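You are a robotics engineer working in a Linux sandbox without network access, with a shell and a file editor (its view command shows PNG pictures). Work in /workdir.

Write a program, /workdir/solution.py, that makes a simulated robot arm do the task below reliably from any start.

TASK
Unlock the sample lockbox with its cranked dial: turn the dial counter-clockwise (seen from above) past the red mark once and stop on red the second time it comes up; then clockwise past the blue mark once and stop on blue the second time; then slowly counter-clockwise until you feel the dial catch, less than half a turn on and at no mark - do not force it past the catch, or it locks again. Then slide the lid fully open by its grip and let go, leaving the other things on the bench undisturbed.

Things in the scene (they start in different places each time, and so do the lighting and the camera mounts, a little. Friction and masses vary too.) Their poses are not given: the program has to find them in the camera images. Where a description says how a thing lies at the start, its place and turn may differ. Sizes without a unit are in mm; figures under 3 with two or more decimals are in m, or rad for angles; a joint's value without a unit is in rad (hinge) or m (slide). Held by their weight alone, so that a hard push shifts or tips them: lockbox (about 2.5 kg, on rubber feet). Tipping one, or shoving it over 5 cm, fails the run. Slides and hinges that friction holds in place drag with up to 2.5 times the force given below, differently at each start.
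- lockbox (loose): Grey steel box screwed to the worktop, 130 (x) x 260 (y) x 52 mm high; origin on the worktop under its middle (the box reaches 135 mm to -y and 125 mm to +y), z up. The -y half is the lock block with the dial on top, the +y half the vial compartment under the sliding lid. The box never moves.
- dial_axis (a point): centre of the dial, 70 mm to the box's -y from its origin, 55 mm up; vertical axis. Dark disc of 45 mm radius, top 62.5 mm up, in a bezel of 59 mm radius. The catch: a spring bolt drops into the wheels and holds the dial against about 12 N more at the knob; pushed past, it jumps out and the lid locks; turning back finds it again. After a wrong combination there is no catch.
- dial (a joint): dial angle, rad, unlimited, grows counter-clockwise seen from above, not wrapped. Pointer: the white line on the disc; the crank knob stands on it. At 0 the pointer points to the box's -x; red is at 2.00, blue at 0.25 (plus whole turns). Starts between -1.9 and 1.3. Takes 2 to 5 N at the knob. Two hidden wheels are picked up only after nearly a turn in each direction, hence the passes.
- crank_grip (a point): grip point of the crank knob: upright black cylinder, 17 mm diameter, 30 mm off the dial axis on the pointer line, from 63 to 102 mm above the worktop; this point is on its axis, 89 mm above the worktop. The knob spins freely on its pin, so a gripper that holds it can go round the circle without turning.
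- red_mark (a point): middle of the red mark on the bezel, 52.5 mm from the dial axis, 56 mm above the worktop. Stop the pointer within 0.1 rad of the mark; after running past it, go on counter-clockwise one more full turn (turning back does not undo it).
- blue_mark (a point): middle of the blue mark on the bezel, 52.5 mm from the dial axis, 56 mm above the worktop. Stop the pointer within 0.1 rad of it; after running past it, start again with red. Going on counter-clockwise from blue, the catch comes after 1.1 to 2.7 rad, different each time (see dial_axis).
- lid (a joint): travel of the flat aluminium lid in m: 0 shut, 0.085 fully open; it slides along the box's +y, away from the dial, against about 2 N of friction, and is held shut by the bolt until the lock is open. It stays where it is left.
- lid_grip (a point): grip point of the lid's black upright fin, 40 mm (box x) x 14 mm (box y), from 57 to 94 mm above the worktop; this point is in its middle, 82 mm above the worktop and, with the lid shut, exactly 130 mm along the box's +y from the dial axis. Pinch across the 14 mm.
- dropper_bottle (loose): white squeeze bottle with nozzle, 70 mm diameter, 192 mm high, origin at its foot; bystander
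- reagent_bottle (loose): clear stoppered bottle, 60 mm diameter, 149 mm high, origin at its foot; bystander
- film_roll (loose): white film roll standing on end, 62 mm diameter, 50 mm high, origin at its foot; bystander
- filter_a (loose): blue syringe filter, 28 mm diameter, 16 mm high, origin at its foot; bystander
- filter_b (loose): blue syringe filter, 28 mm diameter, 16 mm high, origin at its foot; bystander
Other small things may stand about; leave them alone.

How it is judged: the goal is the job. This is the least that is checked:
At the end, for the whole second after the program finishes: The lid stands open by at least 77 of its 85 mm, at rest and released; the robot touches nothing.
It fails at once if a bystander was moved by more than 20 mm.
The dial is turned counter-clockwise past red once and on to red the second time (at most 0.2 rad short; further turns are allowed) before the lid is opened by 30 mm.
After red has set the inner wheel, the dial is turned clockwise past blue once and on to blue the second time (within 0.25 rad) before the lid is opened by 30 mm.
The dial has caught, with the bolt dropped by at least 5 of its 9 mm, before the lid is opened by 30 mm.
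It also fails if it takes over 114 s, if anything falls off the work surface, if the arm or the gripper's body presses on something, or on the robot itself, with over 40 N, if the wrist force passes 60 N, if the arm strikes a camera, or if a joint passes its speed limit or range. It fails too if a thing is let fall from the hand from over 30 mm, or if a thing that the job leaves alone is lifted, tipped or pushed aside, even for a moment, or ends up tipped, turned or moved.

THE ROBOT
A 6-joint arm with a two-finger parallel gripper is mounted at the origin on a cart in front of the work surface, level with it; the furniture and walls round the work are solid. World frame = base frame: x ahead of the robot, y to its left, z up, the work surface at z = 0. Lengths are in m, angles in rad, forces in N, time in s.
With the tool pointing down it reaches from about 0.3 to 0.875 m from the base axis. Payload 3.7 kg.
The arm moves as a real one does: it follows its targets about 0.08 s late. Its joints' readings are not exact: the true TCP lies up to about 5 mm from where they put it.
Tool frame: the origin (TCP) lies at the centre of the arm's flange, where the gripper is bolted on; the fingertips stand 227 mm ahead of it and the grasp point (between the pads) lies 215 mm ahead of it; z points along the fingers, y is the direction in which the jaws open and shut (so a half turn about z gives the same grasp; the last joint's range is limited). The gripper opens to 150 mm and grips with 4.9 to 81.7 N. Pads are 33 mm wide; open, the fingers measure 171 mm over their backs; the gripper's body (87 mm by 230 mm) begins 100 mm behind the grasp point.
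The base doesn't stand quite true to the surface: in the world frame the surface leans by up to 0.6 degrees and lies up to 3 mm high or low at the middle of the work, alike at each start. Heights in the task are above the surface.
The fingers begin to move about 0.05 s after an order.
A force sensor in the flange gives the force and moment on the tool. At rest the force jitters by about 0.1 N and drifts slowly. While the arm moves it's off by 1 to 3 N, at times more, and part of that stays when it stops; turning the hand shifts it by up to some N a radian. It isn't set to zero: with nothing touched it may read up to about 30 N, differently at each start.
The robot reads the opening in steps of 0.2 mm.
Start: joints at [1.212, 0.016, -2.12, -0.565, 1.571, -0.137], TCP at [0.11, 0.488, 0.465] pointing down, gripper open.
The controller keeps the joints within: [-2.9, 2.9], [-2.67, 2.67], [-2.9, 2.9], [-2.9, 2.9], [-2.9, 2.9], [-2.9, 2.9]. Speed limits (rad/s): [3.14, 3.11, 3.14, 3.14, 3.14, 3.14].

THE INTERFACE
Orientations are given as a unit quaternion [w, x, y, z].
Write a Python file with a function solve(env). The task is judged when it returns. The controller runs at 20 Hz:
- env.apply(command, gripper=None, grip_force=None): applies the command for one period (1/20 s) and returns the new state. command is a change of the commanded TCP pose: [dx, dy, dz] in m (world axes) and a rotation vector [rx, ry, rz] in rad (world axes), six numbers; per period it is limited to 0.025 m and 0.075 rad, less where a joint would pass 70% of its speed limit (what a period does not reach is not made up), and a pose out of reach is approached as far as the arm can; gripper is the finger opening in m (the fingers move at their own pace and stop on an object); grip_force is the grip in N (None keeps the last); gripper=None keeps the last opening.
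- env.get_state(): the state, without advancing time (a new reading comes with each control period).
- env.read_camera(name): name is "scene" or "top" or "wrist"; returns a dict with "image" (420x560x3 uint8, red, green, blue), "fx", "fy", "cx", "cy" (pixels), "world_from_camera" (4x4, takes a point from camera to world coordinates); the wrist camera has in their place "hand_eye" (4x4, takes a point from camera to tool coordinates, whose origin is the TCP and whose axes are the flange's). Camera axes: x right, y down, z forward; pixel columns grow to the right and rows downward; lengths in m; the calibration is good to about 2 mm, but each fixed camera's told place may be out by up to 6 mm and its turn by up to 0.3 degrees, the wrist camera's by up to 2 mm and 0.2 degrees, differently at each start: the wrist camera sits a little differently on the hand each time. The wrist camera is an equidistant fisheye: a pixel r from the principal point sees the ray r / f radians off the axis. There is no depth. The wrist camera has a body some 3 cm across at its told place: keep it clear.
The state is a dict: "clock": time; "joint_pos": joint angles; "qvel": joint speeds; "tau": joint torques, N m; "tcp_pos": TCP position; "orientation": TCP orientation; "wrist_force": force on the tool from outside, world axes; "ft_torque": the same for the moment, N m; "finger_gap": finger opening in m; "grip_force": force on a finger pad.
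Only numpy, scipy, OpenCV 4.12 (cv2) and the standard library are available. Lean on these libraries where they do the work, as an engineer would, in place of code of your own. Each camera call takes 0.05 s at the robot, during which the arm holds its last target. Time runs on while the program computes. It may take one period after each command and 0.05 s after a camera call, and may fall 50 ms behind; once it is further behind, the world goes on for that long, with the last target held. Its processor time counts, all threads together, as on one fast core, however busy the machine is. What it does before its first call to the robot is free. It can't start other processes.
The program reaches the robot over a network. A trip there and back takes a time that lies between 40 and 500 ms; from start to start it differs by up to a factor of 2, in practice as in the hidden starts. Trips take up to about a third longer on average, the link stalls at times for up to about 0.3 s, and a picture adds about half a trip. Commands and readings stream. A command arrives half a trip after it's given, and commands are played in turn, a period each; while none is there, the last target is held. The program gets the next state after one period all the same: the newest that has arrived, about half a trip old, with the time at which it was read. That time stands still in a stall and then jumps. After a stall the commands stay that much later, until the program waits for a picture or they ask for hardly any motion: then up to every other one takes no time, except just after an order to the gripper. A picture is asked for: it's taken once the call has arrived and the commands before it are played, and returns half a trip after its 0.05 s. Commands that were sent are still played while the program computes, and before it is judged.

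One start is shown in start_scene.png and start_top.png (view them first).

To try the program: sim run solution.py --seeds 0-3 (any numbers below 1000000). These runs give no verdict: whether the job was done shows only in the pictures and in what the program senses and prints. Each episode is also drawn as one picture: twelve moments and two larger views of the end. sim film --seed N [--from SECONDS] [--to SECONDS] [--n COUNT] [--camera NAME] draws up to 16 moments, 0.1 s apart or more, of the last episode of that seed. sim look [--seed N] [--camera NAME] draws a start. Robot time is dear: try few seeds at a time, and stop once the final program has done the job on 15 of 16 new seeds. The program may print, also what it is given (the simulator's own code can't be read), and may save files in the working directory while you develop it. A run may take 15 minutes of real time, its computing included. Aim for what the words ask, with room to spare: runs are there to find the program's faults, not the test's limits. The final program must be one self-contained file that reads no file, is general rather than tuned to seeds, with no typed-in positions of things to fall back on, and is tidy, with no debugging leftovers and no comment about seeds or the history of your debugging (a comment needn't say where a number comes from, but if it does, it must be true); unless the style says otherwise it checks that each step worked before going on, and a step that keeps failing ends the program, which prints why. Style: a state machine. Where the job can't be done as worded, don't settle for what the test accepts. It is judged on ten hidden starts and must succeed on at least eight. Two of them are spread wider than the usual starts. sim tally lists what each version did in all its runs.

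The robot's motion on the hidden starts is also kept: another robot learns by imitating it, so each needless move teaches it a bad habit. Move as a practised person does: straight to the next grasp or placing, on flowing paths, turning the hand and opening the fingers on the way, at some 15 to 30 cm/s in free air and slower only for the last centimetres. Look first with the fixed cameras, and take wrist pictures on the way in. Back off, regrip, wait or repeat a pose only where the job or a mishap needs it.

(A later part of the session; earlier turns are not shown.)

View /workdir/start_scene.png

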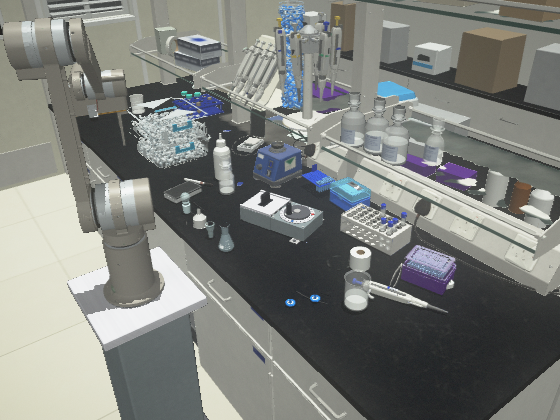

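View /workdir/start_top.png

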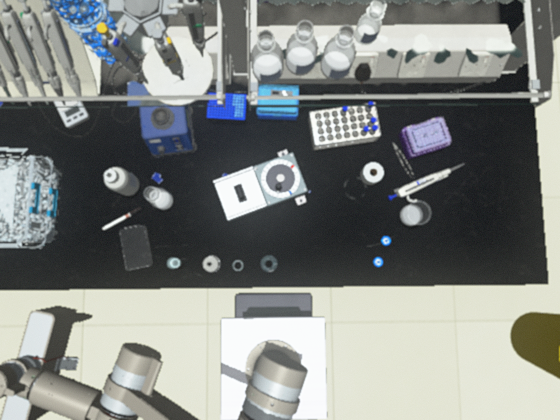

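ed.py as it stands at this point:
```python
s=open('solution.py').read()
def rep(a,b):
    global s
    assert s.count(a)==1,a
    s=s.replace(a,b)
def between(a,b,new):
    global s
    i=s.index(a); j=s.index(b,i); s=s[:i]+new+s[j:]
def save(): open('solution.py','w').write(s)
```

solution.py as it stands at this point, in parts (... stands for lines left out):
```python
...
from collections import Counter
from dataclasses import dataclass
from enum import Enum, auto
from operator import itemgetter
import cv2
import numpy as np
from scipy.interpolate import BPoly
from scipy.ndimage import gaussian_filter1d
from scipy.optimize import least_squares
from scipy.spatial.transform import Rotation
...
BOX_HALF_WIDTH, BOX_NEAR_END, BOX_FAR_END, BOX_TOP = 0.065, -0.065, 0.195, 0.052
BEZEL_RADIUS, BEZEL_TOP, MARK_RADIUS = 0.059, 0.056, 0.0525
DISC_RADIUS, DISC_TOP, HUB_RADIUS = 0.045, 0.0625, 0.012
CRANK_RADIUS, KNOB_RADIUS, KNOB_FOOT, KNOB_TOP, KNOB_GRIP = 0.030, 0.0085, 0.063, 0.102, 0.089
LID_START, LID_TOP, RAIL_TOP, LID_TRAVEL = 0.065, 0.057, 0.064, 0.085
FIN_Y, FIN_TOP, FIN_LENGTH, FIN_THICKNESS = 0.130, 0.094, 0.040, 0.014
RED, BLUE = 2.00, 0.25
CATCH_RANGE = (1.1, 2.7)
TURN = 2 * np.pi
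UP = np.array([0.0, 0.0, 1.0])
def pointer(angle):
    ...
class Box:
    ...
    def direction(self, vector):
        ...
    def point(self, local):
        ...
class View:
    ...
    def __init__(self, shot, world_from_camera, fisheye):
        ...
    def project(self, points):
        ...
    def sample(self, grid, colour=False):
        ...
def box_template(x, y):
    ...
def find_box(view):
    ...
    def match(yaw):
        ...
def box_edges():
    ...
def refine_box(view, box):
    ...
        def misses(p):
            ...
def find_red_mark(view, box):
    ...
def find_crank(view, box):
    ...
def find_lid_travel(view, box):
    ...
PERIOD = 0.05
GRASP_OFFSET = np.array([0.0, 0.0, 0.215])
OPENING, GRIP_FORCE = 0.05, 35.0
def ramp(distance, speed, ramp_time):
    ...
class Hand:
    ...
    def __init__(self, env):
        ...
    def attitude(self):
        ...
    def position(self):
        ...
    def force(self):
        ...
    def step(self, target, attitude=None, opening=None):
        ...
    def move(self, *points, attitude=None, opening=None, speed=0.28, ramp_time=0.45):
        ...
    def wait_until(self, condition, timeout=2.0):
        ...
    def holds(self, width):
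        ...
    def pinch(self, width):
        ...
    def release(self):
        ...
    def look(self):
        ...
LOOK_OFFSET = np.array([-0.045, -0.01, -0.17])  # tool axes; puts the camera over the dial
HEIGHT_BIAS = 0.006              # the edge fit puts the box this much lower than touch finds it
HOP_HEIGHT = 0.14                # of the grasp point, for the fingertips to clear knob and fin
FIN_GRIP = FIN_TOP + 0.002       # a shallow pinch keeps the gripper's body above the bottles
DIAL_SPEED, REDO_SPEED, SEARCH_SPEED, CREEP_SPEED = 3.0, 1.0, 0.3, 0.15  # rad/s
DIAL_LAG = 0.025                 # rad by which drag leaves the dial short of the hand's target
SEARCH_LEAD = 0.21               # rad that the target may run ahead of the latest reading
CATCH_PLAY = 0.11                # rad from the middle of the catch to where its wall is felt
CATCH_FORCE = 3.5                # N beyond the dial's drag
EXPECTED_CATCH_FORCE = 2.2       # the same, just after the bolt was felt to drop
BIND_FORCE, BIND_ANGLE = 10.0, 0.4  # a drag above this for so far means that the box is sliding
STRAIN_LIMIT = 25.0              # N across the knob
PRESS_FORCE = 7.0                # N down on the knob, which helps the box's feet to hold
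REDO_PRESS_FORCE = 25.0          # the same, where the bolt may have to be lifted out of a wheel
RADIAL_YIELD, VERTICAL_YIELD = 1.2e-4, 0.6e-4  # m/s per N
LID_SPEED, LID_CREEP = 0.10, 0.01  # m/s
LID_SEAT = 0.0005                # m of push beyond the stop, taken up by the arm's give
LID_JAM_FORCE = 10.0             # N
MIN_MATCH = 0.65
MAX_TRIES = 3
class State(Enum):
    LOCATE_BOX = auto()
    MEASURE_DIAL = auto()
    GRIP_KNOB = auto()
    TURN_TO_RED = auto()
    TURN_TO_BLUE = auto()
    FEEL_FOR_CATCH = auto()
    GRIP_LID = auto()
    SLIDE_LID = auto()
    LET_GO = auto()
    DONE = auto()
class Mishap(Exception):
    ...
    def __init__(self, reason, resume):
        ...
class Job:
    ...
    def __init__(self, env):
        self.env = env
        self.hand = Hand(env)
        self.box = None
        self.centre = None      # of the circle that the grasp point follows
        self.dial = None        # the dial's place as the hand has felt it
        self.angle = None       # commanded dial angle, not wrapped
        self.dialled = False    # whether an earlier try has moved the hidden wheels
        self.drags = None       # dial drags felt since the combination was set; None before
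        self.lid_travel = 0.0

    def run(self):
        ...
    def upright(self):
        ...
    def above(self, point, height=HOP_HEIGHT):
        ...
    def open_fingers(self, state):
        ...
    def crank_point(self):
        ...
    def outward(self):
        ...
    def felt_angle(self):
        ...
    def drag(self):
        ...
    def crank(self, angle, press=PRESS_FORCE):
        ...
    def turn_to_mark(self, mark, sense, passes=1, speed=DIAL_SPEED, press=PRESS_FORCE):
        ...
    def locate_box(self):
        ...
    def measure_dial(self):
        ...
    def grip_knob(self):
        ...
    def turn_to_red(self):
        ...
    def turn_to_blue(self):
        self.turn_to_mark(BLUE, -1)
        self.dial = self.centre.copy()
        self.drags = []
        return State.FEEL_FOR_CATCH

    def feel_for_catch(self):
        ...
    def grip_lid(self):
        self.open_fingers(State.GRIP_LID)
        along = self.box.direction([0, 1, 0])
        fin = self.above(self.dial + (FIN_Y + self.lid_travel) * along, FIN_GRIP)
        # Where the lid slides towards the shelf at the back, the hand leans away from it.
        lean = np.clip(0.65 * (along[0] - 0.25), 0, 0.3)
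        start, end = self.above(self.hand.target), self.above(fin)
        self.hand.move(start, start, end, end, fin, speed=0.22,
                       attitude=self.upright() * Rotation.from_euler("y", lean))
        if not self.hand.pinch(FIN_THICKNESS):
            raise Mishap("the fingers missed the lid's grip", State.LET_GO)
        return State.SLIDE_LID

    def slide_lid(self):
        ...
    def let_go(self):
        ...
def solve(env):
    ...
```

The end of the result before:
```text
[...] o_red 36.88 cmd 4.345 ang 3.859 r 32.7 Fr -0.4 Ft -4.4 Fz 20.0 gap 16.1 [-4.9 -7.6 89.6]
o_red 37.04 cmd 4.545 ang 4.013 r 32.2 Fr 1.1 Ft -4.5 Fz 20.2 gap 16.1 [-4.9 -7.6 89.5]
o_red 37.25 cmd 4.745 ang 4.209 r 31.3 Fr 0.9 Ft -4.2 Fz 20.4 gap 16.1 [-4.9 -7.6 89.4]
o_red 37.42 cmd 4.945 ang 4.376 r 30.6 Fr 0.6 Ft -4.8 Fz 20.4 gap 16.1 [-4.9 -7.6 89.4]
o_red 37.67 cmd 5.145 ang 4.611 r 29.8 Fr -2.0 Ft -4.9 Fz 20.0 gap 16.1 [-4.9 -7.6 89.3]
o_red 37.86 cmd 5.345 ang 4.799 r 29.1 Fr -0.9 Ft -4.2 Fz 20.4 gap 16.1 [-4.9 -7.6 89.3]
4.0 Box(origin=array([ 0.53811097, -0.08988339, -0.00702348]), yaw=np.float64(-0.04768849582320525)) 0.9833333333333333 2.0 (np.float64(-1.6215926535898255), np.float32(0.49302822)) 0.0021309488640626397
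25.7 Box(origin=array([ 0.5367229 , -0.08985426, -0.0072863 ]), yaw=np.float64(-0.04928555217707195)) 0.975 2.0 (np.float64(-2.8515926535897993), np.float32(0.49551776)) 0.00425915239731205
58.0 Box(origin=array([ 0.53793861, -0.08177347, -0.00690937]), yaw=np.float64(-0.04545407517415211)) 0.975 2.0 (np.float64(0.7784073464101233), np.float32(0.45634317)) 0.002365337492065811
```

```bash
cd /workdir; python3 - <<'E'
from ed import *
rep("        self.dial = None        # the dial's place as the hand has felt it\n","        self.sight_error = 0.0  # felt less seen place of the dial, along the box\n")
rep("self.dial = self.centre.copy()","self.sight_error = (self.centre - self.box.origin) @ self.box.direction([0, 1, 0])")
rep("self.above(self.dial + (FIN_Y + self.lid_travel) * along, FIN_GRIP)","self.above(self.box.origin + (FIN_Y + self.lid_travel + self.sight_error) * along,\n                         FIN_GRIP)")
save()
E
sed -i "s/N\['b'\]==1/N['b']==9/; s/N\['f'\]==2/N['f']==1/" inj.py; mv d/r_* old/; cat solution.py tail.py inj.py > dev2.py; sim run dev2.py --seeds 4; sim run solution.py --seeds 100-103; sed -n '/--- the job/,$p' solution.py
```

```text
seed 4: ran (34.84 s, 0.34 s of it while the program computed)
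  peaks (forces smoothed over 0.04 s; joint_speed as a share of its limit): {'wrist_N': 17.43, 'joint_speed': 0.21}
  printed:
    SLIDE_LID: the lid resists
    LET_GO: the lid is still locked
    Done: the lid stands open by 83 mm.
    d/r_522_-163.pkl Box(origin=array([ 0.52207092, -0.16323632, -0.00950911]), yaw=np.float64(-0.25149462637875275))
seed 4 drawn, picture: /workdir/pics/film_15_4.png
1 run
seed 100: ran (22.87 s, 0.26 s of it while the program computed)
  peaks (forces smoothed over 0.04 s; joint_speed as a share of its limit): {'wrist_N': 17.44, 'joint_speed': 0.21}
  printed:
    Done: the lid stands open by 83 mm.
seed 101: ran (26.34 s, 0.14 s of it while the program computed)
  peaks (forces smoothed over 0.04 s; joint_speed as a share of its limit): {'wrist_N': 15.11, 'joint_speed': 0.25}
  printed:
    Done: the lid stands open by 83 mm.
seed 102: ran (24.75 s, 0.13 s of it while the program computed)
  peaks (forces smoothed over 0.04 s; joint_speed as a share of its limit): {'wrist_N': 17.23, 'joint_speed': 0.24}
  printed:
    Done: the lid stands open by 83 mm.
seed 103: ran (25.81 s, 0.24 s of it while the program computed)
  peaks (forces smoothed over 0.04 s; joint_speed as a share of its limit): {'wrist_N': 27.12, 'joint_speed': 0.23}
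  printed:
    Done: the lid stands open by 84 mm.
seed 100 drawn, picture: /workdir/pics/film_19_100.png
seed 101 drawn, picture: /workdir/pics/film_19_101.png
seed 102 drawn, picture: /workdir/pics/film_19_102.png
seed 103 drawn, picture: /workdir/pics/film_19_103.png
4 run
# ---------------------------------------------------------------------------- the job

LOOK_OFFSET = np.array([-0.045, -0.01, -0.17])  # tool axes; puts the camera over the dial
HEIGHT_BIAS = 0.006              # the edge fit puts the box this much lower than touch finds it
HOP_HEIGHT = 0.14                # of the grasp point, for the fingertips to clear knob and fin
FIN_GRIP = FIN_TOP + 0.002       # a shallow pinch keeps the gripper's body above the bottles

DIAL_SPEED, REDO_SPEED, SEARCH_SPEED, CREEP_SPEED = 3.0, 1.0, 0.3, 0.15  # rad/s
DIAL_LAG = 0.025                 # rad by which drag leaves the dial short of the hand's target
SEARCH_LEAD = 0.21               # rad that the target may run ahead of the latest reading
CATCH_PLAY = 0.11                # rad from the middle of the catch to where its wall is felt
CATCH_FORCE = 3.5                # N beyond the dial's drag
EXPECTED_CATCH_FORCE = 2.2       # the same, just after the bolt was felt to drop
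BIND_FORCE, BIND_ANGLE = 10.0, 0.4  # a drag above this for so far means that the box is sliding
STRAIN_LIMIT = 25.0              # N across the knob
PRESS_FORCE = 7.0                # N down on the knob, which helps the box's feet to hold
REDO_PRESS_FORCE = 25.0          # the same, where the bolt may have to be lifted out of a wheel
RADIAL_YIELD, VERTICAL_YIELD = 1.2e-4, 0.6e-4  # m/s per N

LID_SPEED, LID_CREEP = 0.10, 0.01  # m/s
LID_SEAT = 0.0005                # m of push beyond the stop, taken up by the arm's give
LID_JAM_FORCE = 10.0             # N

MIN_MATCH = 0.65
MAX_TRIES = 3


class State(Enum):
    LOCATE_BOX = auto()
    MEASURE_DIAL = auto()
    GRIP_KNOB = auto()
    TURN_TO_RED = auto()
    TURN_TO_BLUE = auto()
    FEEL_FOR_CATCH = auto()
    GRIP_LID = auto()
    SLIDE_LID = auto()
    LET_GO = auto()
    DONE = auto()


class Mishap(Exception):
    """A step that did not work, and the state from which to try again."""

    def __init__(self, reason, resume):
        super().__init__(reason)
        self.resume = resume


class Job:
    """Each state is a method of its name that returns the next state or raises a Mishap."""

    def __init__(self, env):
        self.env = env
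        self.hand = Hand(env)
        self.box = None
        self.centre = None      # of the circle that the grasp point follows
        self.sight_error = 0.0  # felt less seen place of the dial, along the box
        self.angle = None       # commanded dial angle, not wrapped
        self.dialled = False    # whether an earlier try has moved the hidden wheels
        self.drags = None       # dial drags felt since the combination was set; None before
        self.lid_travel = 0.0

    def run(self):
        state, mishaps = State.LOCATE_BOX, Counter()
        while state is not State.DONE:
            try:
                state = getattr(self, state.name.lower())()
            except Mishap as mishap:
                mishaps[state] += 1
                print(f"{state.name}: {mishap}")
                if mishaps[state] == MAX_TRIES:
                    print(f"Giving up: {state.name} failed {MAX_TRIES} times.")
                    self.hand.release()
                    return
                state = mishap.resume
        print(f"Done: the lid stands open by {1000 * self.lid_travel:.0f} mm.")

    # Helpers

    def upright(self):
        """The hand pointing down, its jaws along the box and its camera away from the base."""
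        yaw = (self.box.yaw + np.pi / 2) % np.pi - np.pi / 2
        return Rotation.from_euler("xz", [np.pi, yaw])

    def above(self, point, height=HOP_HEIGHT):
        """The place over a point at a height above the worktop."""
        return np.r_[point[:2], self.box.origin[2] + HEIGHT_BIAS + height]

    def open_fingers(self, state):
        if not self.hand.release():
            raise Mishap("the fingers did not open", state)

    def crank_point(self):
        return self.centre + self.box.direction(CRANK_RADIUS * pointer(self.angle))

    def outward(self):
        """Direction from the dial's axis to the hand, at the latest reading."""
        spoke = (self.hand.position - self.centre) * [1, 1, 0]
        return spoke / np.linalg.norm(spoke)

    def felt_angle(self):
        """Dial angle at the latest reading."""
        commanded, outward = self.box.direction(pointer(self.angle)), self.outward()
        return self.angle + np.arctan2(np.cross(commanded, outward)[2], commanded @ outward)

    def drag(self):
        """Force with which the knob resists a counter-clockwise turn."""
        return self.hand.force @ np.cross(self.outward(), UP)

    def crank(self, angle, press=PRESS_FORCE):
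        """Crank for one period, shifting the circle to ease radial and vertical strain.

        Returns whether a new reading has come in.
        """
        self.angle = angle
        if not self.hand.step(self.crank_point()):
            return False
        force, outward = self.hand.force, self.outward()
        if not self.hand.holds(2 * KNOB_RADIUS):
            raise Mishap("the knob slipped out of the fingers", State.MEASURE_DIAL)
        if np.hypot(*force[:2]) > STRAIN_LIMIT:
            raise Mishap("the crank resists too hard", State.MEASURE_DIAL)
        self.centre += PERIOD * (RADIAL_YIELD * (force @ outward) * outward
                                 + VERTICAL_YIELD * (force[2] - press) * UP)
        return True

    def turn_to_mark(self, mark, sense, passes=1, speed=DIAL_SPEED, press=PRESS_FORCE):
        """Turn counter-clockwise (sense 1) or clockwise (-1), past the mark, and stop on it."""
        sweep = (sense * (mark - self.angle)) % TURN + passes * TURN + DIAL_LAG
        last_free = self.angle
        for angle in self.angle + ramp(sense * sweep, speed, ramp_time=0.5):
            self.crank(angle, press)
            if sense * self.drag() < BIND_FORCE:
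                last_free = self.felt_angle()
            elif abs(self.felt_angle() - last_free) > BIND_ANGLE:
                raise Mishap("the dial binds", State.MEASURE_DIAL)
        goal = self.angle - sense * DIAL_LAG
        if not self.hand.wait_until(lambda: abs(self.felt_angle() - goal) < 0.06):
            raise Mishap("the dial did not reach the mark", State.MEASURE_DIAL)

    # States

    def locate_box(self):
        shot = self.env.read_camera("top")
        self.box, score = find_box(View(shot, shot["world_from_camera"], fisheye=False))
        if score < MIN_MATCH:
            raise Mishap(f"no lockbox in the top picture (match {score:.2f})", State.LOCATE_BOX)
        return State.MEASURE_DIAL

    def measure_dial(self):
        start, goal = self.hand.target, self.box.origin + self.upright().apply(LOOK_OFFSET)
        if start[2] < self.above(start)[2]:
            self.open_fingers(State.MEASURE_DIAL)
            via = [self.above(start)] * 3
        else:  # swing round the base instead of cutting in towards it
            middle = (start + goal) / 2
            stretch = (np.hypot(*start[:2]) + np.hypot(*goal[:2])) / (2 * np.hypot(*middle[:2]))
            via = [middle * [stretch, stretch, 1]]
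        self.hand.move(*via, goal, attitude=self.upright(), opening=OPENING, ramp_time=0.6)
        view = self.hand.look()
        box, agreement = refine_box(view, self.box)
        if agreement < 0.7 or abs(find_red_mark(view, box) - RED) > 0.06:
            box, score = find_box(view)
            if score > MIN_MATCH and np.linalg.norm(box.origin - self.box.origin) < 0.08:
                self.box = box
            raise Mishap("the wrist picture does not fit the box", State.MEASURE_DIAL)
        self.box = box
        self.angle, contrast = find_crank(view, box)
        if contrast < 0.15:
            raise Mishap("the crank knob is not to be seen", State.MEASURE_DIAL)
        return State.GRIP_KNOB

    def grip_knob(self):
        self.centre = self.above(self.box.origin, KNOB_GRIP)
        knob = self.crank_point()
        self.hand.move(self.above(knob), knob, attitude=self.upright(), speed=0.2, ramp_time=0.55)
        if not self.hand.pinch(2 * KNOB_RADIUS):
            raise Mishap("the fingers missed the knob", State.MEASURE_DIAL)
        # With the combination set the bolt may be in, and fast cranking would drag the box.
        return State.TURN_TO_RED if self.drags is None else State.FEEL_FOR_CATCH

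    def turn_to_red(self):
        if self.dialled:
            # Wheels left from an earlier try need one more turn and may snag on the bolt.
            for _ in range(int(2.0 / PERIOD)):
                self.crank(self.angle, REDO_PRESS_FORCE)
            self.turn_to_mark(RED, 1, passes=2, speed=REDO_SPEED, press=REDO_PRESS_FORCE)
        else:
            self.dialled = True
            self.turn_to_mark(RED, 1)
        return State.TURN_TO_BLUE

    def turn_to_blue(self):
        self.turn_to_mark(BLUE, -1)
        self.sight_error = (self.centre - self.box.origin) @ self.box.direction([0, 1, 0])
        self.drags = []
        return State.FEEL_FOR_CATCH

    def feel_for_catch(self):
        """The dropping bolt tugs the dial forward; after a little free play it holds it."""
        blue = BLUE + TURN * np.round((self.angle - BLUE - np.mean(CATCH_RANGE)) / TURN)
        earliest, latest = blue + np.array(CATCH_RANGE)
        speed, stale, tug = 0.0, 0, -np.inf
        for _ in range(int(20.0 / PERIOD)):
            expected = CATCH_PLAY < self.angle - tug < 4 * CATCH_PLAY
            wanted = np.clip(2 * (earliest - self.angle), SEARCH_SPEED, 3 * SEARCH_SPEED)
            speed = min(CREEP_SPEED if expected else wanted, speed + CREEP_SPEED)
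            # Readings come late and may stall, so the target never runs far ahead of them.
            blind = stale > 1 or self.angle - self.felt_angle() > SEARCH_LEAD
            if blind and self.angle > earliest:
                speed = 0.0
            stale = 0 if self.crank(self.angle + speed * PERIOD) else stale + 1
            felt = self.felt_angle()
            if felt > latest + 3 * CATCH_PLAY:
                self.drags = None
                break
            if stale or felt < blue + 0.15:
                continue
            self.drags.append(self.drag())
            if felt < earliest - 3 * CATCH_PLAY:
                continue
            excess = np.array(self.drags[-2:]) - np.median(self.drags[-60:])
            if excess[-1] < -CATCH_FORCE and felt - tug > CATCH_PLAY:
                tug = felt
            threshold = EXPECTED_CATCH_FORCE if expected else CATCH_FORCE
            if excess[-1] > threshold and excess[0] > threshold / 2:
                for angle in self.angle + ramp(felt - CATCH_PLAY - self.angle, DIAL_SPEED, 0.15):
                    self.crank(angle)
                return State.GRIP_LID
        raise Mishap("the dial did not catch", State.MEASURE_DIAL)

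    def grip_lid(self):
        self.open_fingers(State.GRIP_LID)
        along = self.box.direction([0, 1, 0])
        fin = self.above(self.box.origin + (FIN_Y + self.lid_travel + self.sight_error) * along,
                         FIN_GRIP)
        # Where the lid slides towards the shelf at the back, the hand leans away from it.
        lean = np.clip(0.65 * (along[0] - 0.25), 0, 0.3)
        start, end = self.above(self.hand.target), self.above(fin)
        self.hand.move(start, start, end, end, fin, speed=0.22,
                       attitude=self.upright() * Rotation.from_euler("y", lean))
        if not self.hand.pinch(FIN_THICKNESS):
            raise Mishap("the fingers missed the lid's grip", State.LET_GO)
        return State.SLIDE_LID

    def slide_lid(self):
        """Start gently in case the bolt still holds, and come gently to the stop."""
        along = self.box.direction([0, 1, 0])
        start, stroke = self.hand.target, LID_TRAVEL + LID_SEAT - self.lid_travel
        moved, jammed = 0.0, 0
        while moved < stroke:
            speed = min(LID_CREEP + 4 * min(moved, stroke - moved), LID_SPEED)
            moved = min(moved + speed * PERIOD, stroke)
            if self.hand.step(start + moved * along):
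                jammed = jammed + 1 if -self.hand.force @ along > LID_JAM_FORCE else 0
            if jammed > 1:
                reached = (self.hand.position - start) @ along
                self.hand.move(start + reached * along, ramp_time=0.2)
                raise Mishap("the lid resists", State.LET_GO)
        return State.LET_GO

    def let_go(self):
        self.open_fingers(State.LET_GO)
        self.hand.move(self.above(self.hand.target), ramp_time=0.35)
        self.lid_travel = max(find_lid_travel(self.hand.look(), self.box), 0.0)
        if self.lid_travel < 0.02:
            self.lid_travel = 0.0
            raise Mishap("the lid is still locked", State.MEASURE_DIAL)
        if self.lid_travel < LID_TRAVEL - 0.007:
            raise Mishap(f"the lid is open by only {1000 * self.lid_travel:.0f} mm", State.GRIP_LID)
        return State.DONE


def solve(env):
    cv2.setNumThreads(1)
    Job(env).run()
```

```bash
cd /workdir; sim run solution.py --seeds 104-109 | grep -v drawn;  sim run solution.py --seeds 110-115 | grep -v drawn; python3 -c "
import cv2,glob,numpy as np
for k in (0,1):
    ims=[cv2.resize(cv2.imread(glob.glob(f'pics/film_*_{s}.png')[0])[675:],(960,360),interpolation=cv2.INTER_AREA) for s in range(100+8*k,108+8*k)]
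    cv2.imwrite(f'd/end{k}.png',np.vstack([np.hstack(ims[i:i+2]) for i in range(0,8,2)]))
"; sim tally | tail -8
```

View /workdir/d/end0.png

View /workdir/d/end1.png

```text
seed 104: ran (25.18 s, 0.07 s of it while the program computed)
  peaks (forces smoothed over 0.04 s; joint_speed as a share of its limit): {'wrist_N': 19.44, 'joint_speed': 0.21}
  printed:
    Done: the lid stands open by 83 mm.
seed 105: ran (25.24 s, 0.11 s of it while the program computed)
  peaks (forces smoothed over 0.04 s; joint_speed as a share of its limit): {'wrist_N': 18.38, 'joint_speed': 0.19}
  printed:
    Done: the lid stands open by 82 mm.
seed 106: ran (26.62 s, 0.11 s of it while the program computed)
  peaks (forces smoothed over 0.04 s; joint_speed as a share of its limit): {'wrist_N': 12.99, 'joint_speed': 0.21}
  printed:
    Done: the lid stands open by 84 mm.
seed 107: ran (23.19 s, 0.12 s of it while the program computed)
  peaks (forces smoothed over 0.04 s; joint_speed as a share of its limit): {'wrist_N': 17.64, 'joint_speed': 0.22}
  printed:
    Done: the lid stands open by 84 mm.
seed 108: ran (24.22 s, 0.08 s of it while the program computed)
  peaks (forces smoothed over 0.04 s; joint_speed as a share of its limit): {'wrist_N': 24.93, 'joint_speed': 0.22}
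  printed:
    Done: the lid stands open by 84 mm.
seed 109: ran (25.69 s, 0.22 s of it while the program computed)
  peaks (forces smoothed over 0.04 s; joint_speed as a share of its limit): {'wrist_N': 25.05, 'joint_speed': 0.21}
  printed:
    Done: the lid stands open by 84 mm.
6 run
seed 110: ran (24.22 s, 0.14 s of it while the program computed)
  peaks (forces smoothed over 0.04 s; joint_speed as a share of its limit): {'wrist_N': 17.8, 'joint_speed': 0.22}
  printed:
    Done: the lid stands open by 83 mm.
seed 111: ran (23.72 s, 0.22 s of it while the program computed)
  peaks (forces smoothed over 0.04 s; joint_speed as a share of its limit): {'wrist_N': 16.73, 'joint_speed': 0.23}
  printed:
    Done: the lid stands open by 84 mm.
seed 112: ran (27.68 s, 0.12 s of it while the program computed)
  peaks (forces smoothed over 0.04 s; joint_speed as a share of its limit): {'wrist_N': 20.26, 'joint_speed': 0.25}
  printed:
    Done: the lid stands open by 83 mm.
seed 113: ran (28.08 s, 0.12 s of it while the program computed)
  peaks (forces smoothed over 0.04 s; joint_speed as a share of its limit): {'wrist_N': 13.6, 'joint_speed': 0.19}
  printed:
    Done: the lid stands open by 84 mm.
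seed 114: ran (25.5 s, 0.17 s of it while the program computed)
  peaks (forces smoothed over 0.04 s; joint_speed as a share of its limit): {'wrist_N': 18.26, 'joint_speed': 0.24}
  printed:
    Done: the lid stands open by 84 mm.
seed 115: ran (25.65 s, 0.16 s of it while the program computed)
  peaks (forces smoothed over 0.04 s; joint_speed as a share of its limit): {'wrist_N': 16.93, 'joint_speed': 0.21}
  printed:
    Done: the lid stands open by 83 mm.
6 run
version 3, probe.py: 1 runs, on seeds 0; peak wrist force 28 N, highest fall 0 mm, largest shift of a thing to be left alone 0 mm
version 4, dev.py: 2 runs, on seeds 1-2; peak wrist force 23 N, highest fall 0 mm, largest shift of a thing to be left alone 0 mm
version 5, dev.py: 2 runs, on seeds 1-2; peak wrist force 25 N, highest fall 0 mm, largest shift of a thing to be left alone 0 mm
version 6, dev.py: 2 runs, on seeds 8,10; peak wrist force 29 N, highest fall 0 mm, largest shift of a thing to be left alone 0 mm
version 7, dev2.py: 1 runs, on seeds 3; peak wrist force 60 N, highest fall 0 mm, largest shift of a thing to be left alone 0 mm
version 8, dev2.py: 1 runs, on seeds 3; peak wrist force 45 N, highest fall 0 mm, largest shift of a thing to be left alone 0 mm
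version 9, dev2.py: 1 runs, on seeds 4; peak wrist force 17 N, highest fall 0 mm, largest shift of a thing to be left alone 0 mm
version 10, solution.py as it stands: 16 runs, on seeds 100-115; peak wrist force 27 N, highest fall 0 mm, largest shift of a thing to be left alone 0 mm
```

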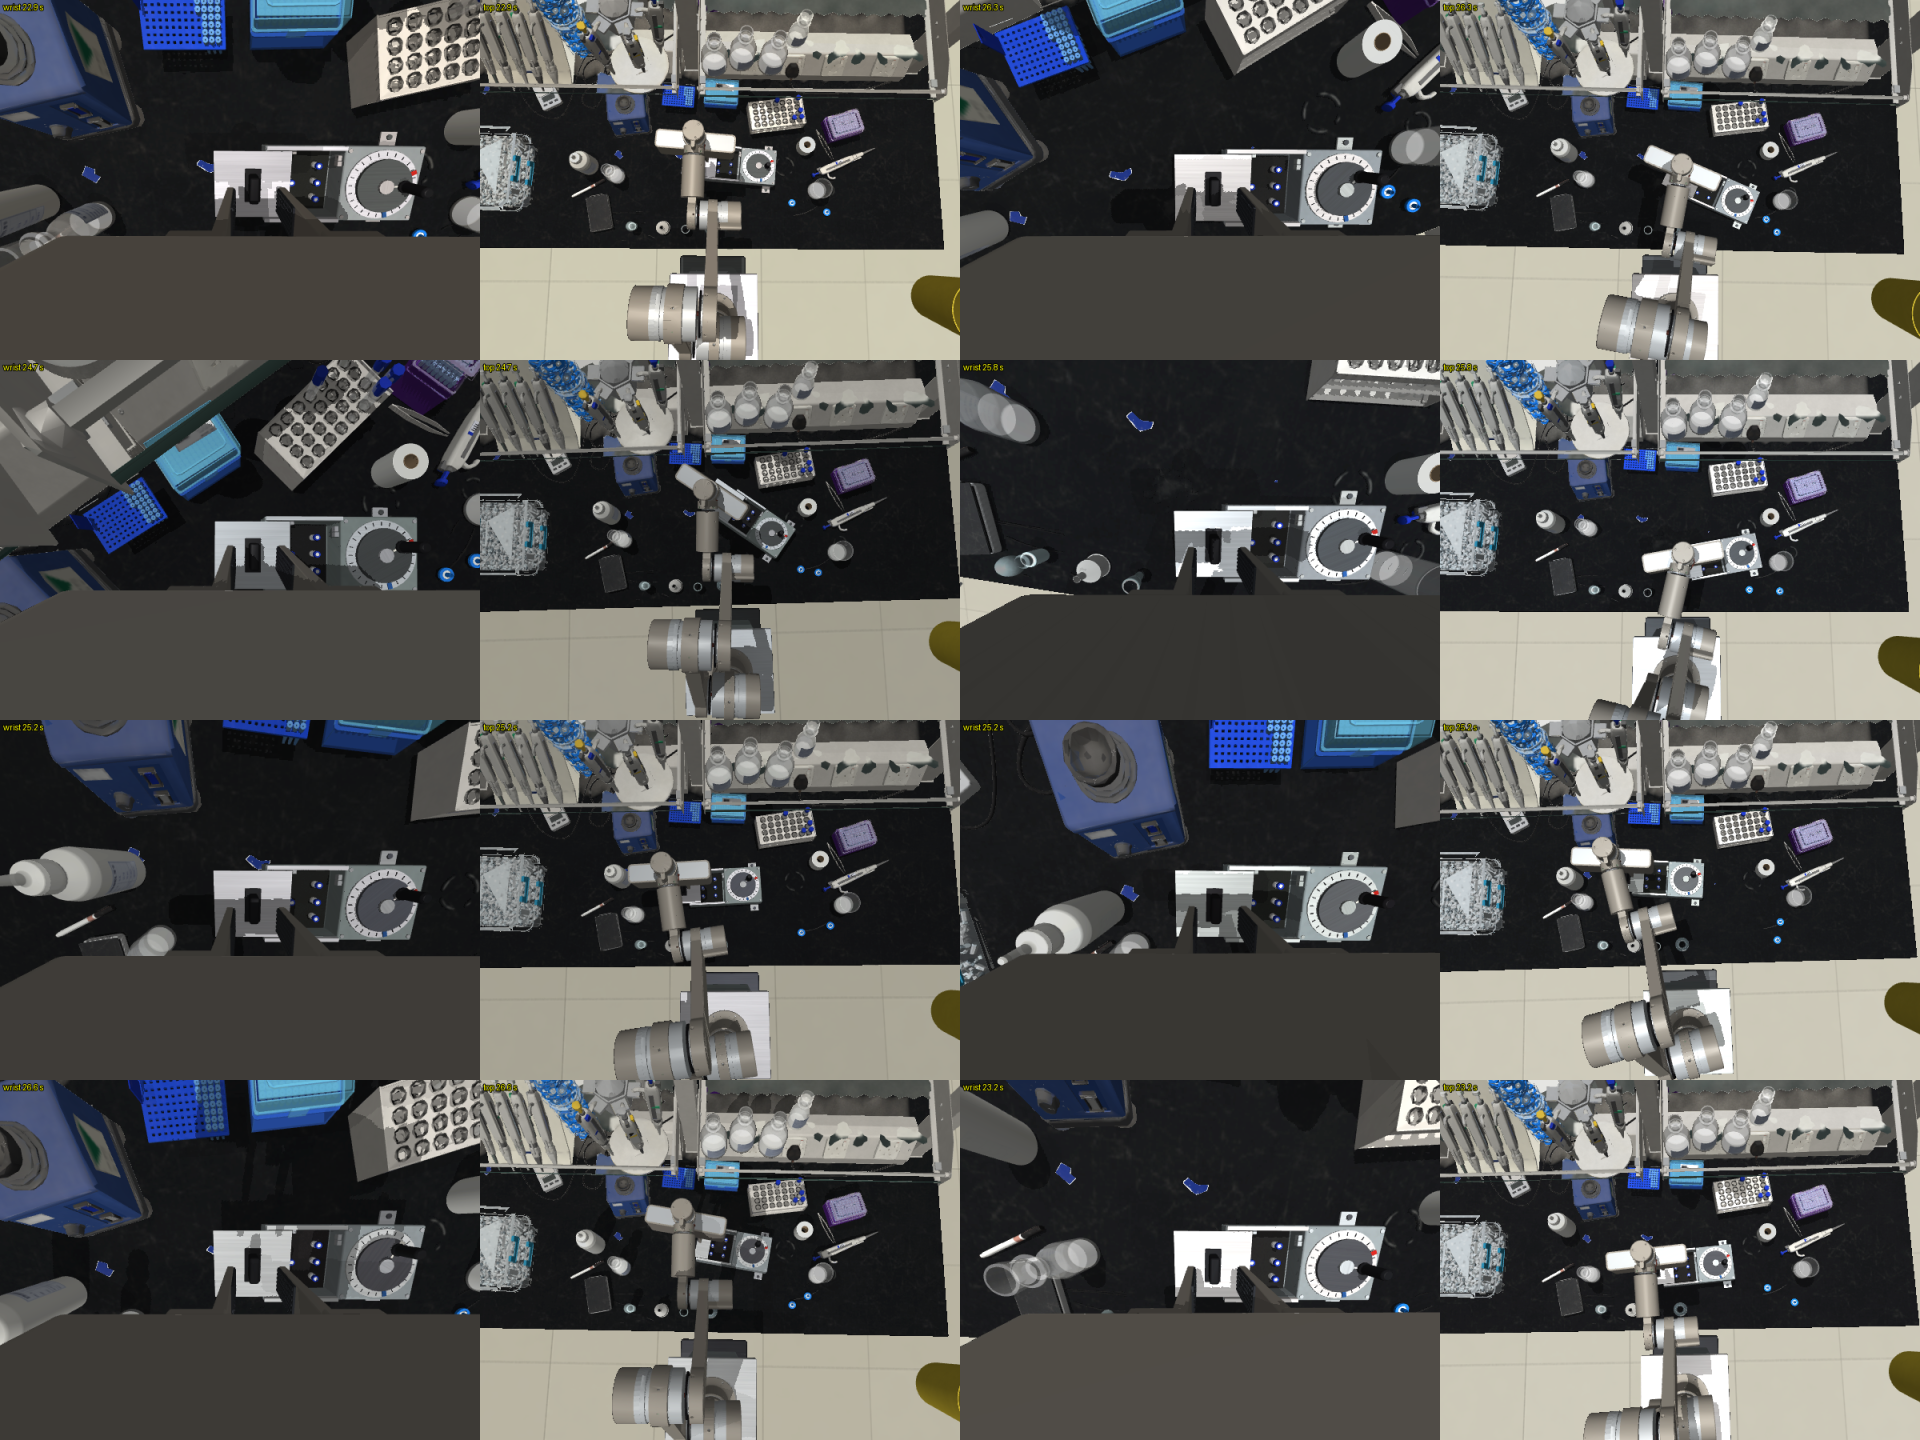

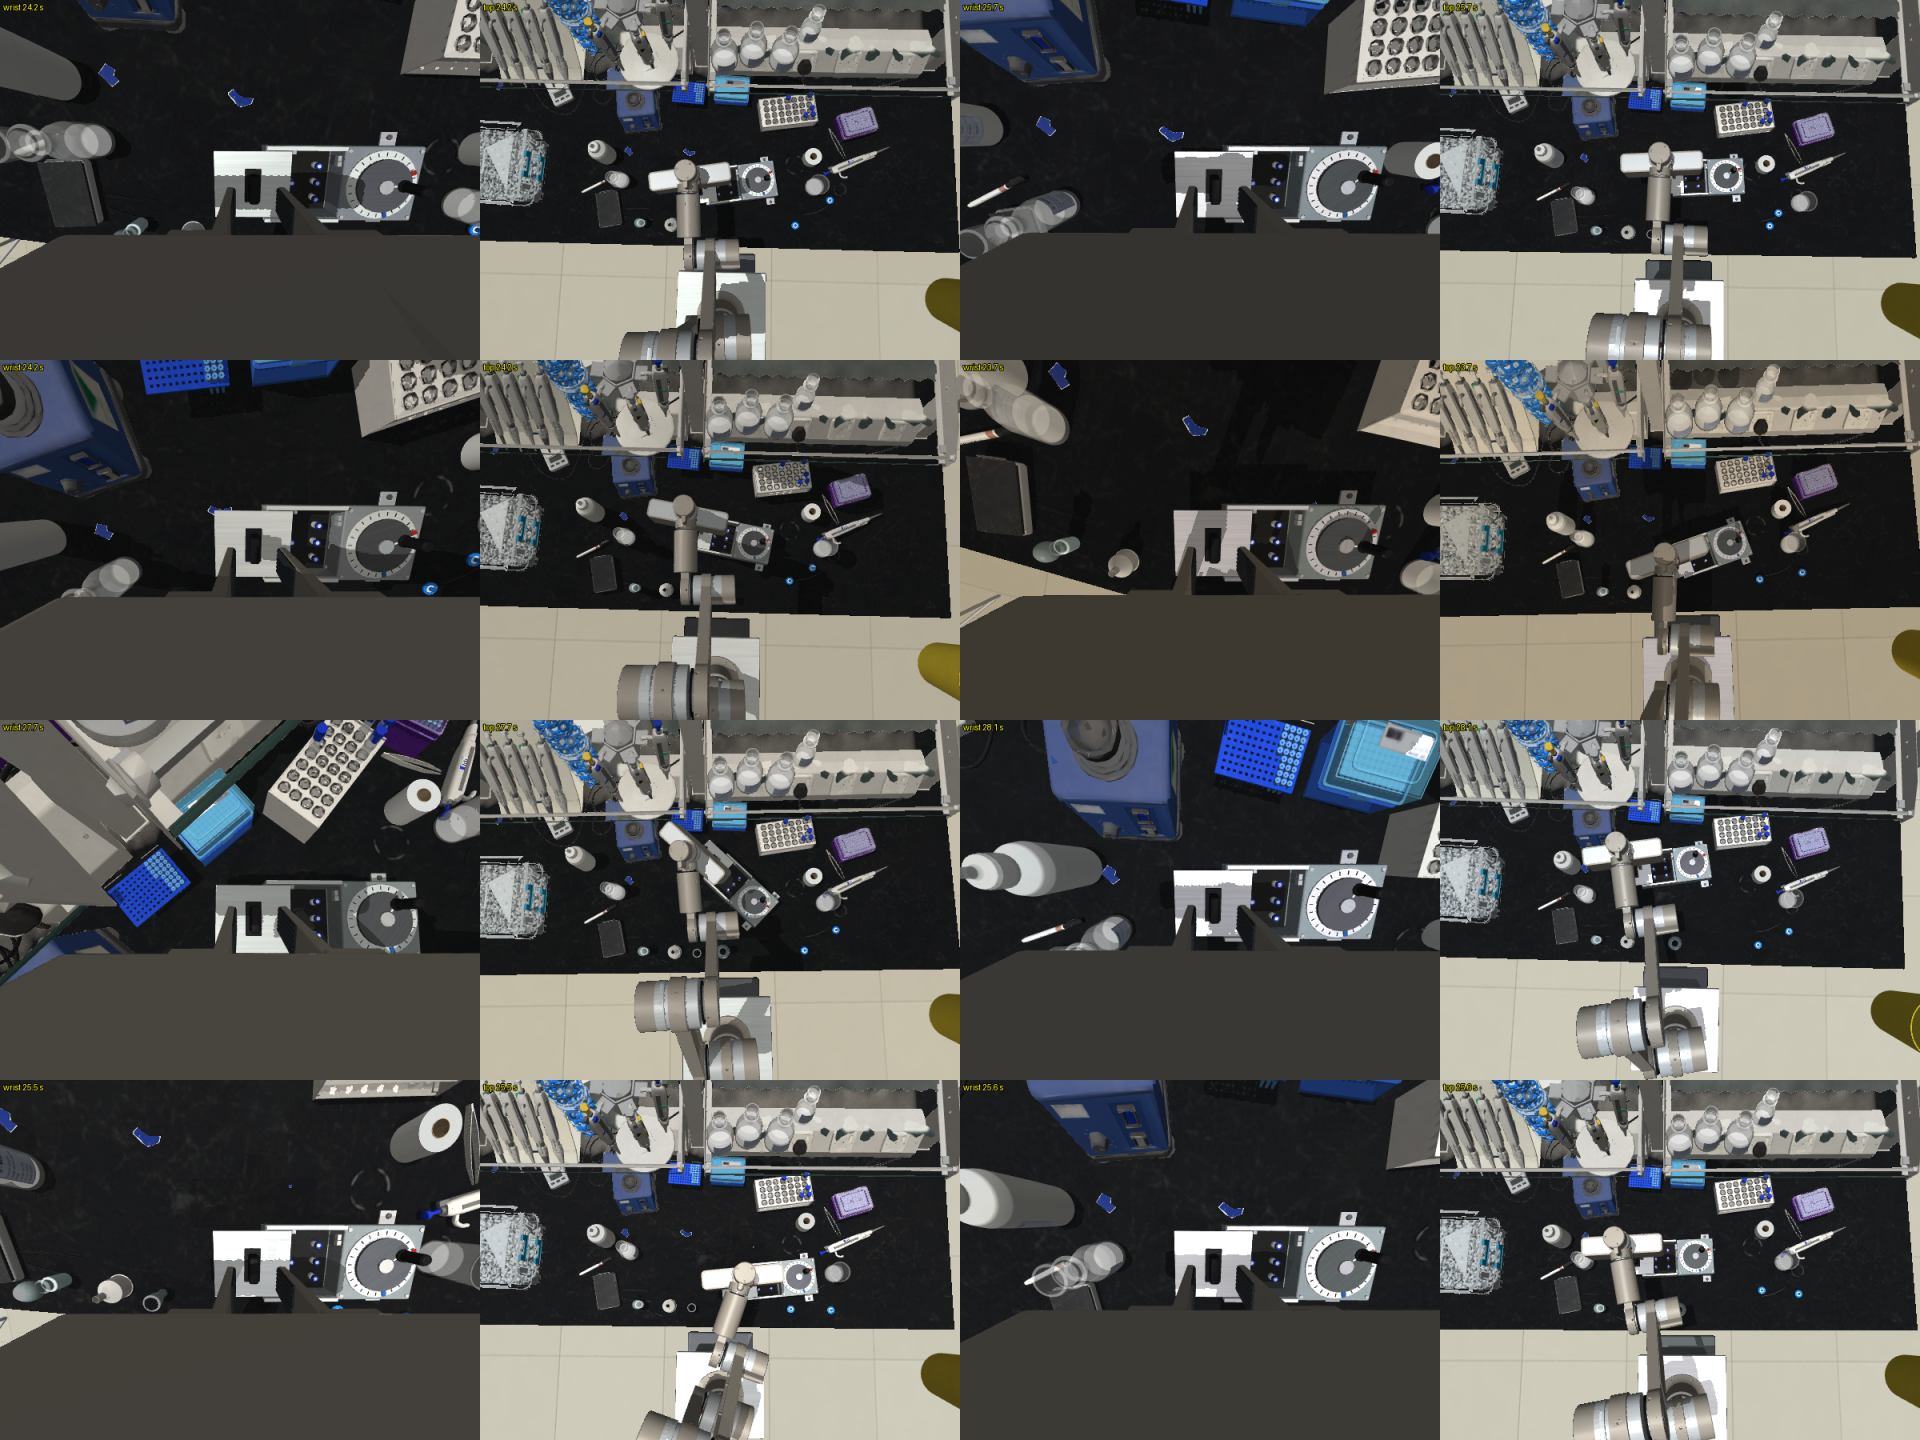

